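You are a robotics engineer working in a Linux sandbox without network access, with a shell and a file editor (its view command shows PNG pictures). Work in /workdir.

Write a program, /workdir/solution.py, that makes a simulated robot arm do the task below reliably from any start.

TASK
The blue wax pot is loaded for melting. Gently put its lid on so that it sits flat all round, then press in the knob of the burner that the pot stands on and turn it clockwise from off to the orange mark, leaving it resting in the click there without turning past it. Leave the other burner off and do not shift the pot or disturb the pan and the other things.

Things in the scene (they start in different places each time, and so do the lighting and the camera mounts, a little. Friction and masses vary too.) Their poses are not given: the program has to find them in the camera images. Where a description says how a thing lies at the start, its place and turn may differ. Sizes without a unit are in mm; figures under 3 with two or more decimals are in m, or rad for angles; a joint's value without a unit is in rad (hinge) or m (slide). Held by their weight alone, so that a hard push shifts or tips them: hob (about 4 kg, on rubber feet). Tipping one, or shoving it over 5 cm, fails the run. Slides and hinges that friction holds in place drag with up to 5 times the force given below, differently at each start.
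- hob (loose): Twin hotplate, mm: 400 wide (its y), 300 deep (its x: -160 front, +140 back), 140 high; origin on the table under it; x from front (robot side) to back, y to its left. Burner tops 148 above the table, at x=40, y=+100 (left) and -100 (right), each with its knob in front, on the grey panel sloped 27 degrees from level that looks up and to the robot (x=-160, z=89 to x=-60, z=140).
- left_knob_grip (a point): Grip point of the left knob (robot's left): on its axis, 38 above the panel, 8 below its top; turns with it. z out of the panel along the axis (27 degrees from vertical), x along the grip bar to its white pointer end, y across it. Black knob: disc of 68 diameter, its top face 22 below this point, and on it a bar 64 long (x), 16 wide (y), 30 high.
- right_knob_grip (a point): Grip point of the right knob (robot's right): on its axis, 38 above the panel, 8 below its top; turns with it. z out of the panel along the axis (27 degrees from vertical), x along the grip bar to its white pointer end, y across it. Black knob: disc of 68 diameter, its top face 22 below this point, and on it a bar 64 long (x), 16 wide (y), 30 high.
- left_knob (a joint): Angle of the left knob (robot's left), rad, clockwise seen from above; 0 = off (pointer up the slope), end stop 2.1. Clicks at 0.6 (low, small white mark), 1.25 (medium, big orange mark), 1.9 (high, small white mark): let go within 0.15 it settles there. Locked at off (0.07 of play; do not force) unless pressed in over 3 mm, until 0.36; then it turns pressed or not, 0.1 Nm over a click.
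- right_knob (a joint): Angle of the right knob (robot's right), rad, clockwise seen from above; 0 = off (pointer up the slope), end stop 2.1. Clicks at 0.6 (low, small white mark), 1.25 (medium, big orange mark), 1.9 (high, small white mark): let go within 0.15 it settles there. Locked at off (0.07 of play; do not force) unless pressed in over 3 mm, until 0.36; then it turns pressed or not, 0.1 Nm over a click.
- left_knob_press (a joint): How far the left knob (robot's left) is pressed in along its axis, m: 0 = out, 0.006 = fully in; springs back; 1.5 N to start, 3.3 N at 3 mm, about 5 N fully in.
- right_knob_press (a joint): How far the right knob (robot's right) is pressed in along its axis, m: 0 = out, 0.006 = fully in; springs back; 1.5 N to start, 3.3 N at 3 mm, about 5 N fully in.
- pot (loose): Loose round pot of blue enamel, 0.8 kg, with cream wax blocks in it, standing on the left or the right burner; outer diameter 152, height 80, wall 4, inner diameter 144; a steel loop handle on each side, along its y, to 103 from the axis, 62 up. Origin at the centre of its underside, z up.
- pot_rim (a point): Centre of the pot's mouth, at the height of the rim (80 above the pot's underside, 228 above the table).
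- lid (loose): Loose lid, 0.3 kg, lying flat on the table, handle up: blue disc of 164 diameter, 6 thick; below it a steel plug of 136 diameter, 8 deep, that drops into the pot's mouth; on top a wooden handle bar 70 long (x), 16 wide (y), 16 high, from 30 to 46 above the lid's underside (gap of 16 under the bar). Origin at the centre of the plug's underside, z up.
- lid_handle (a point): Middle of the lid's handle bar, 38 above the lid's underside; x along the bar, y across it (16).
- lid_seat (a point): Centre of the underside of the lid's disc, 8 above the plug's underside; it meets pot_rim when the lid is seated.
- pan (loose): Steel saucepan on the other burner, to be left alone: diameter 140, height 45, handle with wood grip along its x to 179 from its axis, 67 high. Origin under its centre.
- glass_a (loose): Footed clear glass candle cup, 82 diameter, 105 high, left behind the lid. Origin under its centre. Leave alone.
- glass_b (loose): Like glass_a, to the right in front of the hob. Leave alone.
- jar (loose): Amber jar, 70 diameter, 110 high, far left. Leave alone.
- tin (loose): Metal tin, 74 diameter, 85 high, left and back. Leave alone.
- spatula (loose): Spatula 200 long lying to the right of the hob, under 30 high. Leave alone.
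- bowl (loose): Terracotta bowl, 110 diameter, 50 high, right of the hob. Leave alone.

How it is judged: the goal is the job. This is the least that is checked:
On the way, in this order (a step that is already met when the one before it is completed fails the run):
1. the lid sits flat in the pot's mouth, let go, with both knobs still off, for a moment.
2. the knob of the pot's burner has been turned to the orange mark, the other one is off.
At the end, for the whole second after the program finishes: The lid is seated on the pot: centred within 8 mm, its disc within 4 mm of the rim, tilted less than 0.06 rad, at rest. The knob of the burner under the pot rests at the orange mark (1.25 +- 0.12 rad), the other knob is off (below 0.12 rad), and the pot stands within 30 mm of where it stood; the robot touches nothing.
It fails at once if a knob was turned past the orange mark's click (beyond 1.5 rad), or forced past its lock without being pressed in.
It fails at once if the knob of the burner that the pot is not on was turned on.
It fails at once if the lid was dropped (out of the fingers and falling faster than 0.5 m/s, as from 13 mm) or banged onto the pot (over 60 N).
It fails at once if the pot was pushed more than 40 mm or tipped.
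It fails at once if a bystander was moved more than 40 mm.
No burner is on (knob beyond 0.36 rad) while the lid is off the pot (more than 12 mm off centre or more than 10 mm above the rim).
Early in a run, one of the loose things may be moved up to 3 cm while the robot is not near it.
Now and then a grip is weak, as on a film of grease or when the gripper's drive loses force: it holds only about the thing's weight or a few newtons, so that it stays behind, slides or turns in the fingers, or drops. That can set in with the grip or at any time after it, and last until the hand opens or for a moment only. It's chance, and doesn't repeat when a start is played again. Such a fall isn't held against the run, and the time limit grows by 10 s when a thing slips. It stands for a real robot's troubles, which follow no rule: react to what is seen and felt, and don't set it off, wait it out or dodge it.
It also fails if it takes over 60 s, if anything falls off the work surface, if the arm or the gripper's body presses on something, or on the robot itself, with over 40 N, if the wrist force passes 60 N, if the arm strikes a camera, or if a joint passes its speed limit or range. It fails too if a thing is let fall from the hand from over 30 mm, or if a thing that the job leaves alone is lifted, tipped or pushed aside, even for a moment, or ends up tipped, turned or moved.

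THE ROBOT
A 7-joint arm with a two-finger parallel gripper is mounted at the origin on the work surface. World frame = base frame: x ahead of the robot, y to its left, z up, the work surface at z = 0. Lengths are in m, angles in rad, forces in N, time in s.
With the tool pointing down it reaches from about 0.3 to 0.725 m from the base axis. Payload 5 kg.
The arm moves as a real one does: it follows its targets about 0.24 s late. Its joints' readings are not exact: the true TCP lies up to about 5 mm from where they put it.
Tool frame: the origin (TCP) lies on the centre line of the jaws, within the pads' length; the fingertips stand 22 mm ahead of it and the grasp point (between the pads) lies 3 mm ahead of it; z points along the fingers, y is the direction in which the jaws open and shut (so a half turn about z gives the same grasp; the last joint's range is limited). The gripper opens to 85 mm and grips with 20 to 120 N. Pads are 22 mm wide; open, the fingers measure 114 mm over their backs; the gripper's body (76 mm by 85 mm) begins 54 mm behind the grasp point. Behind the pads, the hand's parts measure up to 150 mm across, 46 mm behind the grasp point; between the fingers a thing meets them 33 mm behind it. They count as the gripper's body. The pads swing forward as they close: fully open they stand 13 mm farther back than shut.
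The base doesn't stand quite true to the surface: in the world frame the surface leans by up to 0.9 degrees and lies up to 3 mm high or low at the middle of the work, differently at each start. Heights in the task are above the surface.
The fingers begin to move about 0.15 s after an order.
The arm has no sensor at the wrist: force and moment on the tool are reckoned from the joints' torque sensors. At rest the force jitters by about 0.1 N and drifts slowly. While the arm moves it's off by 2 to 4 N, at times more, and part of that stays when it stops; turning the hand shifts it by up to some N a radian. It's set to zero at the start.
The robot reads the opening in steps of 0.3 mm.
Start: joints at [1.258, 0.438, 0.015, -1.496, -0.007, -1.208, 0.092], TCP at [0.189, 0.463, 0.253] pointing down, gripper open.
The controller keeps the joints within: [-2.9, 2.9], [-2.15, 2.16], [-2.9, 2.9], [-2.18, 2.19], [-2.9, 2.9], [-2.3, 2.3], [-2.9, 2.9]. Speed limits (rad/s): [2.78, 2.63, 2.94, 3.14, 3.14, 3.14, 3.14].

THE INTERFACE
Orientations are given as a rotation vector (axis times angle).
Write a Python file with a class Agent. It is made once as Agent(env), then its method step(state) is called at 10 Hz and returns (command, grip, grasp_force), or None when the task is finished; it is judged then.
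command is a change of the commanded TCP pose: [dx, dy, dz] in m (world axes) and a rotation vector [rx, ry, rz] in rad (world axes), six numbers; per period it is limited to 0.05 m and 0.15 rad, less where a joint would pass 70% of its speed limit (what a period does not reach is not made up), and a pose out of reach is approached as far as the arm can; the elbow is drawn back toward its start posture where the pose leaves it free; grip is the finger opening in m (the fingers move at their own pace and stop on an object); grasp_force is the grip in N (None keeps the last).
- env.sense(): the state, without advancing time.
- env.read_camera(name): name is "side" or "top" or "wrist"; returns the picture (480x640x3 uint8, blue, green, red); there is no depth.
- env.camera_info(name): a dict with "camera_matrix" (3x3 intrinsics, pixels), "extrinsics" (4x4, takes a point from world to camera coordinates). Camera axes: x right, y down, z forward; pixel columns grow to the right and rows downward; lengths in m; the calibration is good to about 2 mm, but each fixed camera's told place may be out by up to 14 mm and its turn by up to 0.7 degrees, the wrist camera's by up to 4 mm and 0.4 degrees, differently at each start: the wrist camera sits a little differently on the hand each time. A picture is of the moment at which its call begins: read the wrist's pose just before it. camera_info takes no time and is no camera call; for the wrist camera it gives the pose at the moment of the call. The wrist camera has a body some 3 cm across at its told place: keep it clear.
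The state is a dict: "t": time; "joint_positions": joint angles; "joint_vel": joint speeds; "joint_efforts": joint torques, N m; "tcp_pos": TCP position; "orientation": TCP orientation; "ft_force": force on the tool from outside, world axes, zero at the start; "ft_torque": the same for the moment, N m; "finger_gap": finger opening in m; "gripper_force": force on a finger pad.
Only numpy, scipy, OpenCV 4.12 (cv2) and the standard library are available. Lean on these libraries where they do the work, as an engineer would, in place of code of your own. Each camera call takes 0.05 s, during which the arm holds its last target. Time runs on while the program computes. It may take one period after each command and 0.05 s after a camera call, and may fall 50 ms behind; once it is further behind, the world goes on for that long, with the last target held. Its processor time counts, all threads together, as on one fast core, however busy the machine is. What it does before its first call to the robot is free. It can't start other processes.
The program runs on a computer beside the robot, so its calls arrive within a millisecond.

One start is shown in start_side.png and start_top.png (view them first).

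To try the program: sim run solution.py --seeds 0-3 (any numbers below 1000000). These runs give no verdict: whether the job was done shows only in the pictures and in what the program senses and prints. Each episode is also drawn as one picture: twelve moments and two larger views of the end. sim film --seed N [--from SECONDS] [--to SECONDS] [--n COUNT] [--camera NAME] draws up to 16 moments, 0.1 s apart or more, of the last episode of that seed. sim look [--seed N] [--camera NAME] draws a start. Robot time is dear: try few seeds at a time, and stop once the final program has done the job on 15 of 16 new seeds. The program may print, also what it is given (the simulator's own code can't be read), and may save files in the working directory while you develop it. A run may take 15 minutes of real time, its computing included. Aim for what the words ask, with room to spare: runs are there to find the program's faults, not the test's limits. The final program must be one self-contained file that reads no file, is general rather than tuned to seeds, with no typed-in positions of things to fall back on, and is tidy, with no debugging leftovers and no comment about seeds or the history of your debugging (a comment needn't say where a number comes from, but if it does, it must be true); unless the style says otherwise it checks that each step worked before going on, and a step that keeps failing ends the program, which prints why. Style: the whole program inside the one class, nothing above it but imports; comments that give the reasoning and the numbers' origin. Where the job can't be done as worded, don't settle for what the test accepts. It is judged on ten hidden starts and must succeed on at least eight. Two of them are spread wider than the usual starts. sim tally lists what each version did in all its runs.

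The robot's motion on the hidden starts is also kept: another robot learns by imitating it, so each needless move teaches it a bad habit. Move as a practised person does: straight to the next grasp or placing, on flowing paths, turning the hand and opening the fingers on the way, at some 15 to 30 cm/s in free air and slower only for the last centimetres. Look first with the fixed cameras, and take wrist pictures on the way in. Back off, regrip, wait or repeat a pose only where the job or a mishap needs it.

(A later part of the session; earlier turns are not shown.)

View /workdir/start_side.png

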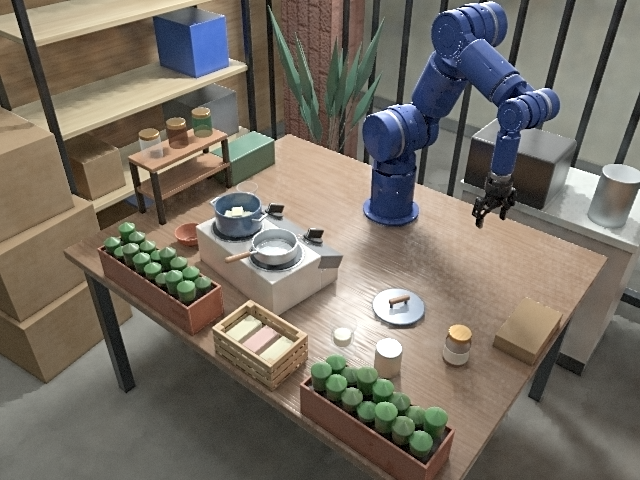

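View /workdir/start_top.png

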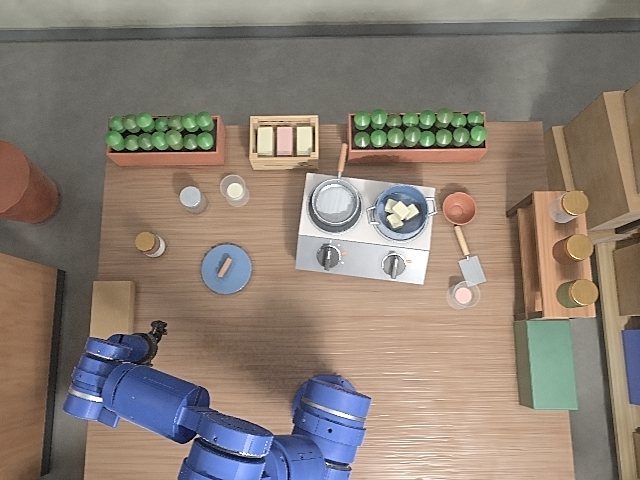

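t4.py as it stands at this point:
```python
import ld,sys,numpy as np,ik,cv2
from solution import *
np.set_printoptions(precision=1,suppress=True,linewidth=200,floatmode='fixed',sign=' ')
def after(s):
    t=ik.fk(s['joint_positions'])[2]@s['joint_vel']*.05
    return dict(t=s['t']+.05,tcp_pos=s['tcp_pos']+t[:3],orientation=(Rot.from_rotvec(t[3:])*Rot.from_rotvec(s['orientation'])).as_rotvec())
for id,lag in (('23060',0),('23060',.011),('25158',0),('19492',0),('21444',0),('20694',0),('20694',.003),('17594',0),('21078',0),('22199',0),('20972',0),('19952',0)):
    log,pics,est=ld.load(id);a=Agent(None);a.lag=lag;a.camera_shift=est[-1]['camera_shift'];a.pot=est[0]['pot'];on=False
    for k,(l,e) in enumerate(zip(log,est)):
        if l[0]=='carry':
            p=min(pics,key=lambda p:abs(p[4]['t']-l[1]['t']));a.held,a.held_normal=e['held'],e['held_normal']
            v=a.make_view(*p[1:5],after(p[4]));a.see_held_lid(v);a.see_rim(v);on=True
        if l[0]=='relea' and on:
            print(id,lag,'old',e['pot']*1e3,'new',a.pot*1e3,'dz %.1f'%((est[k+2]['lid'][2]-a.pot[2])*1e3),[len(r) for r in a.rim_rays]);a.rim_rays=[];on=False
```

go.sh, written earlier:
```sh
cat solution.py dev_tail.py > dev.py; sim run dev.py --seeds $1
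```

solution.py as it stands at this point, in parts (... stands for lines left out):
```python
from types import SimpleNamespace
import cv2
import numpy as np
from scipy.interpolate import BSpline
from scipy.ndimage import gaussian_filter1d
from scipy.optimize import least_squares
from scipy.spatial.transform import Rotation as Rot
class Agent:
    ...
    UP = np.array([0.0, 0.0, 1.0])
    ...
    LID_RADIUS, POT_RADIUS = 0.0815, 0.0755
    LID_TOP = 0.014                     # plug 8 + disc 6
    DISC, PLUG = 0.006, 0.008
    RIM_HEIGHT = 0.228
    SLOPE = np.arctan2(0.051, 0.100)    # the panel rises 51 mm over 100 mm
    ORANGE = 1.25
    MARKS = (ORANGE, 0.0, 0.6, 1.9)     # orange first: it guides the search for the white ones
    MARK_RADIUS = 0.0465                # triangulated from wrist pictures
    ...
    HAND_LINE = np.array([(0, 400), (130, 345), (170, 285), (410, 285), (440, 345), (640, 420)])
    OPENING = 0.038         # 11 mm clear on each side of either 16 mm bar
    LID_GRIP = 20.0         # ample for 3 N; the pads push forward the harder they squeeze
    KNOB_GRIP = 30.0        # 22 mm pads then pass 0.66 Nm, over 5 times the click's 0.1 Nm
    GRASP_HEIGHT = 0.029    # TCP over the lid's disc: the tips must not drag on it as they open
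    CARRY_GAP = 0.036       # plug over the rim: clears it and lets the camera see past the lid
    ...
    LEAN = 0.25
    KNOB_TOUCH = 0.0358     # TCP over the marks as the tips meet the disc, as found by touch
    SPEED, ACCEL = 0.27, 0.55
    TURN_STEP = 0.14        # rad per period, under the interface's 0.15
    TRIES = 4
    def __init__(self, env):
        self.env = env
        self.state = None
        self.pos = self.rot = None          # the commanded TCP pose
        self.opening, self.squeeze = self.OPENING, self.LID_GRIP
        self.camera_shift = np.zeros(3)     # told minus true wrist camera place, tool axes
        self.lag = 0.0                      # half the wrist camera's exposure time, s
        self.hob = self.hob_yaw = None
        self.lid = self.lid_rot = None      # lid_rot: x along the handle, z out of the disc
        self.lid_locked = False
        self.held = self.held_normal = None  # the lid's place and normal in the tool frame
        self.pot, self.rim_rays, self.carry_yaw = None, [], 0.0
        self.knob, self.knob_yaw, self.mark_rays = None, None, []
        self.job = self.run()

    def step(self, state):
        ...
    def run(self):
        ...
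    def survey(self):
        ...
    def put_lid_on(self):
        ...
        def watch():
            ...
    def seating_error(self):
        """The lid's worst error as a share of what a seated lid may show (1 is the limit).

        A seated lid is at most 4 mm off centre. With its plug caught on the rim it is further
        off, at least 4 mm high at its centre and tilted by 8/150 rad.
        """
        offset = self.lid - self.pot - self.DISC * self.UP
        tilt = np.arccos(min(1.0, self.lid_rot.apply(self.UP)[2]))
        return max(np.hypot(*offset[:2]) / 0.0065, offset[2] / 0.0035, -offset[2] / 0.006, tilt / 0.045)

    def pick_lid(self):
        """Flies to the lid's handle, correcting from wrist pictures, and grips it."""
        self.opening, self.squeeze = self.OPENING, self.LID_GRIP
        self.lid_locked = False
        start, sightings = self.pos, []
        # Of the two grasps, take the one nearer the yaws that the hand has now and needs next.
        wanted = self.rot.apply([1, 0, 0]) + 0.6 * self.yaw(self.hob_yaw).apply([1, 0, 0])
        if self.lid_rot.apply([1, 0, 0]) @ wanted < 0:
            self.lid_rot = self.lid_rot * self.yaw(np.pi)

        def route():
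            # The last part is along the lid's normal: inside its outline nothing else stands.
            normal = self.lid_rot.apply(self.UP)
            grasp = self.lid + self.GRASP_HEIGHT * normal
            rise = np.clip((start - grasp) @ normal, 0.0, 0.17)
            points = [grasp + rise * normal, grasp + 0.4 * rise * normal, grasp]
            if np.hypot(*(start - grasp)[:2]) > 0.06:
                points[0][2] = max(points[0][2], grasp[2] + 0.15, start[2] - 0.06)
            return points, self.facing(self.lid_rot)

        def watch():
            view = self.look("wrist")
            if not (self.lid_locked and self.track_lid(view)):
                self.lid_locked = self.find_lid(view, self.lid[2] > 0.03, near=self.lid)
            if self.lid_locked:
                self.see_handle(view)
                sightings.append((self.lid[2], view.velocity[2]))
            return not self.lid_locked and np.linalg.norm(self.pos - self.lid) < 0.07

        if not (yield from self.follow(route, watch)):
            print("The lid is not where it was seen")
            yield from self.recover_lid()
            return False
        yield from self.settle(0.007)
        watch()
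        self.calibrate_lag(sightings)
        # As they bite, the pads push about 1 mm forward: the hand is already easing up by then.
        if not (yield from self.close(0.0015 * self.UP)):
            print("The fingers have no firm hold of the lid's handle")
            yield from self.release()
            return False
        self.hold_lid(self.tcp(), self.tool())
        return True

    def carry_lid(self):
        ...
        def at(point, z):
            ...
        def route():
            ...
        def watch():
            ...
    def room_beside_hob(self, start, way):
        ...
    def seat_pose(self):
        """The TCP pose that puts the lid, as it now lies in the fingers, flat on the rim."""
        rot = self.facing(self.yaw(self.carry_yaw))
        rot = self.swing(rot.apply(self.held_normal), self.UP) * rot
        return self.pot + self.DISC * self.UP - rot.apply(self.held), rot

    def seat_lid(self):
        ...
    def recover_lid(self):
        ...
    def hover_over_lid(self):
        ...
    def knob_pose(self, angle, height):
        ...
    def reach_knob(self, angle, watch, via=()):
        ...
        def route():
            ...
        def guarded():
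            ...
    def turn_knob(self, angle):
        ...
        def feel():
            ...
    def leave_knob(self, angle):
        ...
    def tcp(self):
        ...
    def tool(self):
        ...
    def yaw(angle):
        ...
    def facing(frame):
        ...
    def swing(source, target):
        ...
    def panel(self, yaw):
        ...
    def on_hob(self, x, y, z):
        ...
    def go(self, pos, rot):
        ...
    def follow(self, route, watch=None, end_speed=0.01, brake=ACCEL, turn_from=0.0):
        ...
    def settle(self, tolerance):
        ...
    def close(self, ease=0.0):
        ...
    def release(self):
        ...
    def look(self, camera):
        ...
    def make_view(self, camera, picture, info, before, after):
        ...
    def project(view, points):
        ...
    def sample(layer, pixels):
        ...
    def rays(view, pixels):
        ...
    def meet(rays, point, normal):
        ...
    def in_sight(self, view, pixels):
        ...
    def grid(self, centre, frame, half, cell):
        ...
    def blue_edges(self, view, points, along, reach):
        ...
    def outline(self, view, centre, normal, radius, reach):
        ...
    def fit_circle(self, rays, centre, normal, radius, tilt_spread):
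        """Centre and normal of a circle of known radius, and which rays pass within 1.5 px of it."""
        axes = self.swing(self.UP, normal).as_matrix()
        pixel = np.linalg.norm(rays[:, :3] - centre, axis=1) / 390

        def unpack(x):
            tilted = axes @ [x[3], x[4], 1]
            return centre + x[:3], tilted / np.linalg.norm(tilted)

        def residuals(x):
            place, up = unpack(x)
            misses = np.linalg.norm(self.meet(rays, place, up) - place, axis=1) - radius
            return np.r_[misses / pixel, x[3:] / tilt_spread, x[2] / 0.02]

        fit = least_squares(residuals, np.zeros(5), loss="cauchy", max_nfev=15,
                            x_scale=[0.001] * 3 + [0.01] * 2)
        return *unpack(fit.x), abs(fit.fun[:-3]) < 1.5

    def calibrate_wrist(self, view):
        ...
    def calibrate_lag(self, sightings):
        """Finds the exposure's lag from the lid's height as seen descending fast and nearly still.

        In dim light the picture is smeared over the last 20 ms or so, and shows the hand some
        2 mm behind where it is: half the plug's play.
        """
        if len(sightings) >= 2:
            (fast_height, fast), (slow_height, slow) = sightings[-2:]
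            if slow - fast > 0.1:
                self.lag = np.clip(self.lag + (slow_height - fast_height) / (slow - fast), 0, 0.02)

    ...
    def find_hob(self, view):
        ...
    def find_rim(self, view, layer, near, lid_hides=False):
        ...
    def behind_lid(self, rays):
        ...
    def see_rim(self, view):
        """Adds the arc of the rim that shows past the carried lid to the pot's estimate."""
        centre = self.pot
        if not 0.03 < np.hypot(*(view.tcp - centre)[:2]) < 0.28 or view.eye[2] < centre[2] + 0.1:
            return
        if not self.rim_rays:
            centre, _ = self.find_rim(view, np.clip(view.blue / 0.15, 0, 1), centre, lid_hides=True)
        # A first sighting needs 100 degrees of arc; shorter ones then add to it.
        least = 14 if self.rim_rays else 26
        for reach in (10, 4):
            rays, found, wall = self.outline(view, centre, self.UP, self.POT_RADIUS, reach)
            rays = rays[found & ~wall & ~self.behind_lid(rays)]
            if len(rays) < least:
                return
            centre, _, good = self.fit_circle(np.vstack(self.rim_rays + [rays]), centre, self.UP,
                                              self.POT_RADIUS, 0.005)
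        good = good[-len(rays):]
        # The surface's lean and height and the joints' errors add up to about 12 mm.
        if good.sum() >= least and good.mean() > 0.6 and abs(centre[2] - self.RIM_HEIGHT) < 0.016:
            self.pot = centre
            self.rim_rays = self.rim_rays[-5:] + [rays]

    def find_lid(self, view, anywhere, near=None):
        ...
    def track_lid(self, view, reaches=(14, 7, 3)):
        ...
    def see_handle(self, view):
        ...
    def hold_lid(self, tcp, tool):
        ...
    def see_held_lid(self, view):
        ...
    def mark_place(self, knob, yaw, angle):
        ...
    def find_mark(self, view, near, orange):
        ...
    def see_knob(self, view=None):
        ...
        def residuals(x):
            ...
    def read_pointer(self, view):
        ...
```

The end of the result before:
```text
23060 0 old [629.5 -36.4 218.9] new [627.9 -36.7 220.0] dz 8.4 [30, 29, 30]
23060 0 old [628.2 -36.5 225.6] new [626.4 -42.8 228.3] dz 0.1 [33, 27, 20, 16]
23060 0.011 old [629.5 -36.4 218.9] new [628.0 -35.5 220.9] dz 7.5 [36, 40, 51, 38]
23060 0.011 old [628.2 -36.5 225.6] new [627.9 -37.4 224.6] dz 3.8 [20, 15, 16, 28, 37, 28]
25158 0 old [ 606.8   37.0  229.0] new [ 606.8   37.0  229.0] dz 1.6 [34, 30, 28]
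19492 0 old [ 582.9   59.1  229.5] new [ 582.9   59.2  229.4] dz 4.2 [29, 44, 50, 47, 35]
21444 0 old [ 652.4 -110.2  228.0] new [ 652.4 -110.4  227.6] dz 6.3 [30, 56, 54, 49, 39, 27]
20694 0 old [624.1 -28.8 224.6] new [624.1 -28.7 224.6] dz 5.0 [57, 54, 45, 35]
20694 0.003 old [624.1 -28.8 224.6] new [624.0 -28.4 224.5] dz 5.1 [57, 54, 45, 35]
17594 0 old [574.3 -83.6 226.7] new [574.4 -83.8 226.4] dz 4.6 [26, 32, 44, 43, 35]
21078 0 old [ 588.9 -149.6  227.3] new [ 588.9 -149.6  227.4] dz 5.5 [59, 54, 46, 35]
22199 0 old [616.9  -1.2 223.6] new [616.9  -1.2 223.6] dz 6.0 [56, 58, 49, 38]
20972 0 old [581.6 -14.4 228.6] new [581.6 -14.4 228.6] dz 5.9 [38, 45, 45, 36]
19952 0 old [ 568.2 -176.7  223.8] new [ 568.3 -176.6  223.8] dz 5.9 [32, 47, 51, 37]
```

```bash
cd /workdir; cat >> t4.py <<'E'
print()
for id,lag in (('23060',.011),('25158',0),('19492',0),('21444',0),('20694',0),('17594',0),('21078',0),('22199',0),('20972',0),('19952',0)):
    log,pics,est=ld.load(id);a=Agent(None);a.lag=lag;a.camera_shift=est[-1]['camera_shift'];a.pot=est[0]['pot']
    k0=[l[0] for l in log].index('pick_/close');n0=np.mean([e['lid_rot'].apply(a.UP) for l,e in zip(log[:k0],est) if l[0]=='pick_'][-3:],0)
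    for k,(l,e) in enumerate(zip(log,est)):
        if l[0]=='carry':
            p=min(pics,key=lambda p:abs(p[4]['t']-l[1]['t']));a.held,a.held_normal=e['held'],e['held_normal']
            v=a.make_view(*p[1:5],after(p[4]));a.see_held_lid(v);a.see_rim(v)
        if l[0]=='relea':
            print(id,'table',n0[:2]*1e3,'onpot',est[k+2]['lid_rot'].apply(a.UP)[:2]*1e3)
            for n,sp in((a.UP,.005),(n0,.005),(n0,.0005),(a.UP,.05)):
                c,m,g=a.fit_circle(np.vstack(a.rim_rays),a.pot,n/np.linalg.norm(n),a.POT_RADIUS,sp);print('    ',c*1e3,m[:2]*1e3,'dz %.1f'%((est[k+2]['lid'][2]-c[2])*1e3))
            break
E
python3 t4.py | tail -50
```

```text
23060 table [ 6.6  6.7] onpot [18.5 -0.7]
     [628.0 -35.5 220.9] [ 58.9  59.3] dz 7.5
     [627.9 -35.6 220.9] [ 58.4  58.6] dz 7.5
     [626.6 -36.3 223.2] [ 6.7  6.7] dz 5.3
     [628.0 -35.5 220.9] [ 60.5  61.4] dz 7.6
25158 table [ 16.2  12.2] onpot [ 22.7  12.2]
     [ 606.8   37.0  229.0] [ 2.3  0.3] dz 1.6
     [ 607.0   36.6  227.7] [ 13.9  12.3] dz 3.0
     [ 607.0   36.6  227.6] [ 16.1  12.2] dz 3.1
     [ 606.9   36.8  228.2] [ 8.0  8.7] dz 2.4
19492 table [-3.0 -4.7] onpot [-10.5  -0.5]
     [ 582.9   59.2  229.4] [-2.1  7.2] dz 4.2
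     [ 582.8   59.2  229.5] [-3.6  8.1] dz 4.2
     [ 582.8   58.8  229.7] [-3.0 -4.6] dz 4.0
     [ 582.8   59.3  229.5] [-4.3 10.5] dz 4.2
21444 table [ 0.8 -1.0] onpot [ 6.3 -0.4]
     [ 652.4 -110.4  227.6] [ 10.0   1.5] dz 6.3
     [ 652.4 -110.4  227.6] [ 9.8  1.0] dz 6.3
     [ 652.1 -110.3  228.0] [ 1.0 -1.0] dz 5.9
     [ 652.4 -110.4  227.4] [ 12.2   4.1] dz 6.5
20694 table [ 3.3 -6.6] onpot [ 0.5 -6.3]
     [624.1 -28.7 224.6] [-0.9  2.3] dz 5.0
     [624.1 -28.8 224.5] [ 0.9  2.4] dz 5.0
     [624.2 -29.0 224.7] [ 3.3 -6.5] dz 4.9
     [624.1 -28.6 224.5] [-1.2  7.4] dz 5.1
17594 table [ 3.9 -5.7] onpot [  9.1 -15.0]
     [574.4 -83.8 226.4] [ 4.4 -1.4] dz 4.6
     [574.4 -84.0 226.4] [ 5.7 -5.0] dz 4.6
     [574.4 -84.0 226.5] [ 3.9 -5.7] dz 4.5
     [574.5 -84.0 226.2] [ 7.8 -3.8] dz 4.7
21078 table [ 22.3   7.3] onpot [13.0 -1.1]
     [ 588.9 -149.6  227.4] [28.8 -3.9] dz 5.5
     [ 588.8 -149.6  227.6] [25.7 -7.2] dz 5.3
     [ 588.8 -149.3  227.3] [ 22.4   7.2] dz 5.6
     [ 588.9 -149.7  227.6] [28.3 -9.5] dz 5.3
22199 table [ 28.4   5.7] onpot [23.6 -7.4]
     [616.9  -1.2 223.6] [15.4 -1.2] dz 6.0
     [617.1  -1.3 223.3] [ 20.9   2.4] dz 6.3
     [617.3  -1.3 223.0] [ 28.3   5.7] dz 6.7
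     [616.9  -1.3 223.6] [16.9 -3.5] dz 6.0
20972 table [  3.2  25.7] onpot [ 5.2  5.0]
     [581.6 -14.4 228.6] [ 12.0   1.5] dz 5.9
     [581.9 -14.0 227.7] [ 20.3  25.7] dz 6.8
     [581.5 -13.9 227.9] [  3.3  25.7] dz 6.6
     [582.0 -14.0 227.6] [ 24.6  27.1] dz 6.9
19952 table [-0.7 -7.2] onpot [ -9.6 -18.4]
     [ 568.3 -176.6  223.8] [  1.0 -24.3] dz 5.9
     [ 568.2 -176.6  223.8] [  0.6 -23.6] dz 5.9
     [ 568.2 -176.6  223.8] [ -0.7 -23.8] dz 5.9
     [ 568.3 -176.7  223.8] [  2.1 -25.6] dz 5.9
```

```bash
cd /workdir; python3 - <<'E'
s=open('solution.py').read()
def rep(a,b):
    global s
    assert s.count(a)==1,a
    s=s.replace(a,b)
rep("""            misses = np.linalg.norm(self.meet(rays, place, up) - place, axis=1) - radius
            return np.r_[misses / pixel, x[3:] / tilt_spread, x[2] / 0.02]

        fit = least_squares(residuals, np.zeros(5), loss="cauchy", max_nfev=15,
                            x_scale=[0.001] * 3 + [0.01] * 2)
        return *unpack(fit.x), abs(fit.fun[:-3]) < 1.5
""","""            misses = (np.linalg.norm(self.meet(rays, place, up) - place, axis=1) - radius) / pixel
            # arcsinh plays down stray edges, and leaves the two priors their full weight.
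            return np.r_[np.arcsinh(misses), x[3:] / tilt_spread, x[2] / 0.02]

        fit = least_squares(residuals, np.zeros(5), loss="soft_l1", f_scale=2, max_nfev=15,
                            x_scale=[0.001] * 3 + [0.01] * 2)
        return *unpack(fit.x), abs(fit.fun[:-3]) < np.arcsinh(1.5)
""".replace(', loss="soft_l1", f_scale=2, max_nfev=15,\n                            x_scale',', max_nfev=15, x_scale'))
rep("""        self.hob = self.hob_yaw = None
""","""        self.level = None                   # the surface's normal, from the lid lying on it
        self.hob = self.hob_yaw = None
""")
rep("sightings.append((self.lid[2], view.velocity[2]))","sightings.append((self.lid[2], view.velocity[2], self.lid_rot.apply(self.UP)))")
rep("(fast_height, fast), (slow_height, slow) = sightings[-2:]","(fast_height, fast, _), (slow_height, slow, _) = sightings[-2:]")
rep("""        self.calibrate_lag(sightings)
""","""        self.calibrate_lag(sightings)
        if self.level is None:
            self.level = np.mean([normal for *_, normal in sightings[-4:]], axis=0)
            self.level /= np.linalg.norm(self.level)
""")
rep("self.swing(rot.apply(self.held_normal), self.UP) * rot","self.swing(rot.apply(self.held_normal), self.level) * rot")
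rep("tilt = np.arccos(min(1.0, self.lid_rot.apply(self.UP)[2]))","tilt = np.arccos(min(1.0, self.lid_rot.apply(self.UP) @ self.level))")
rep("tilt / 0.045","tilt / 0.04")
rep("self.outline(view, centre, self.UP, self.POT_RADIUS, reach)","self.outline(view, centre, self.level, self.POT_RADIUS, reach)")
rep("""centre, self.UP,
                                              self.POT_RADIUS, 0.005)""","""centre, self.level,
                                              self.POT_RADIUS, 0.002)""")
open('solution.py','w').write(s)
s=open('t4.py').read();s=s[:s.index('print()')].replace(";on=False\n    for",";on=False;k0=[l[0] for l in log].index('pick_/close');a.level=np.mean([e['lid_rot'].apply(a.UP) for l,e in zip(log[:k0],est) if l[0]=='pick_'][-3:],0)\n    for");open('t4.py','w').write(s)
E
python3 t4.py; sh go.sh 21,22,23,25,26 | grep -v drawn
```

```text
23060 0 old [629.5 -36.4 218.9] new [627.6 -38.1 222.2] dz 6.3 [31, 33, 38]
23060 0 old [628.2 -36.5 225.6] new [627.2 -40.0 226.1] dz 2.3 [33, 28, 20]
23060 0.011 old [629.5 -36.4 218.9] new [626.6 -36.6 222.8] dz 5.7 [36, 40, 38]
23060 0.011 old [628.2 -36.5 225.6] new [628.0 -36.4 224.6] dz 3.9 [19, 17, 18, 28, 37, 28]
25158 0 old [ 606.8   37.0  229.0] new [ 607.0   36.5  227.5] dz 3.2 [34, 31, 28]
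19492 0 old [ 582.9   59.1  229.5] new [ 582.8   58.9  229.7] dz 4.0 [29, 44, 50, 47, 35]
21444 0 old [ 652.4 -110.2  228.0] new [ 652.2 -110.3  227.9] dz 5.9 [30, 56, 54, 49, 39, 27]
20694 0 old [624.1 -28.8 224.6] new [624.1 -28.9 224.8] dz 4.8 [57, 55, 45, 35]
20694 0.003 old [624.1 -28.8 224.6] new [624.0 -28.6 224.6] dz 4.9 [57, 55, 45, 35]
17594 0 old [574.3 -83.6 226.7] new [574.4 -84.0 226.5] dz 4.5 [26, 32, 44, 43, 35]
21078 0 old [ 588.9 -149.6  227.3] new [ 588.8 -149.3  227.3] dz 5.6 [62, 54, 46, 35]
22199 0 old [616.9  -1.2 223.6] new [617.2  -1.3 223.0] dz 6.6 [56, 58, 49, 38]
20972 0 old [581.6 -14.4 228.6] new [581.6 -13.9 227.8] dz 6.7 [38, 45, 45, 36]
19952 0 old [ 568.2 -176.7  223.8] new [ 568.3 -176.3  223.3] dz 6.4 [31, 47, 49, 37]
seed 21: ran (18.35 s, 0.15 s of it while the program computed)
  peaks (forces smoothed over 0.04 s; joint_speed as a share of its limit): {'wrist_N': 30.45, 'joint_speed': 0.38}
  printed:
    STOP 0.02846845487955668
    Done: lid seated, knob seen at 1.24 rad
    id 25158 t 16.9 lag 0.0 seat [[0.2, 0.2, 3.9, 21.5], [0.2, 0.2, 3.9, 26.3], [0.1, 0.1, 3.9, 25.5]] rim [36, 49, 46, 32]
    F {'carry': 34, 'relea': 23, 'turn_': 21}
seed 22: ran (20.16 s, 0.16 s of it while the program computed)
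  peaks (forces smoothed over 0.04 s; joint_speed as a share of its limit): {'wrist_N': 45.29, 'joint_speed': 0.38}
  printed:
    STOP 0.029963320106188056
    HIGH 20660 13.9333 turn_
    Done: lid seated, knob seen at 1.25 rad
    id 20660 t 18.7 lag 0.0 seat [[0.2, 0.5, 6.6, 18.1], [0.2, 0.5, 6.3, 13.0], [0.1, 0.3, 6.2, 11.5]] rim [36, 54, 51, 42, 30]
    F {'turn_': 48}
seed 23: ran (20.04 s, 0.14 s of it while the program computed)
  peaks (forces smoothed over 0.04 s; joint_speed as a share of its limit): {'wrist_N': 41.57, 'joint_speed': 0.36}
  printed:
    STOP 0.028528843088873643
    Done: lid seated, knob seen at 1.25 rad
    id 20972 t 18.6 lag 0.0 seat [[0.3, 0.3, 6.3, 18.1], [0.1, 0.3, 6.2, 13.1], [-0.1, 0.2, 6.2, 8.6]] rim [39, 53, 49, 40, 29]
    F {'turn_': 42, 'turn_/leave/relea': 22}
seed 25: ran (19.35 s, 0.15 s of it while the program computed)
  peaks (forces smoothed over 0.04 s; joint_speed as a share of its limit): {'wrist_N': 44.27, 'joint_speed': 0.4}
  printed:
    STOP 0.029405786584931915
    HIGH 22199 14.6333 turn_
    Done: lid seated, knob seen at 1.24 rad
    id 22199 t 17.9 lag 0.0 seat [[0.3, 0.3, 6.4, 22.7], [0.2, 0.4, 6.4, 25.7], [0.1, 0.5, 6.4, 23.0]] rim [37, 59, 55, 44, 34]
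    F {'turn_': 48, 'turn_/close': 17}
seed 26: ran (18.68 s, 0.13 s of it while the program computed)
  peaks (forces smoothed over 0.04 s; joint_speed as a share of its limit): {'wrist_N': 44.3, 'joint_speed': 0.37}
  printed:
    STOP 0.028388222418709717
    Done: lid seated, knob seen at 1.26 rad
    id 23060 t 17.3 lag 8.7 seat [[-0.0, 0.4, 5.5, 11.8], [-0.5, 0.4, 5.8, 7.9], [-0.8, 1.1, 5.6, 12.8]] rim [34, 57, 36]
    F {'relea': 19, 'turn_': 44, 'turn_/close': 14}
5 run
```

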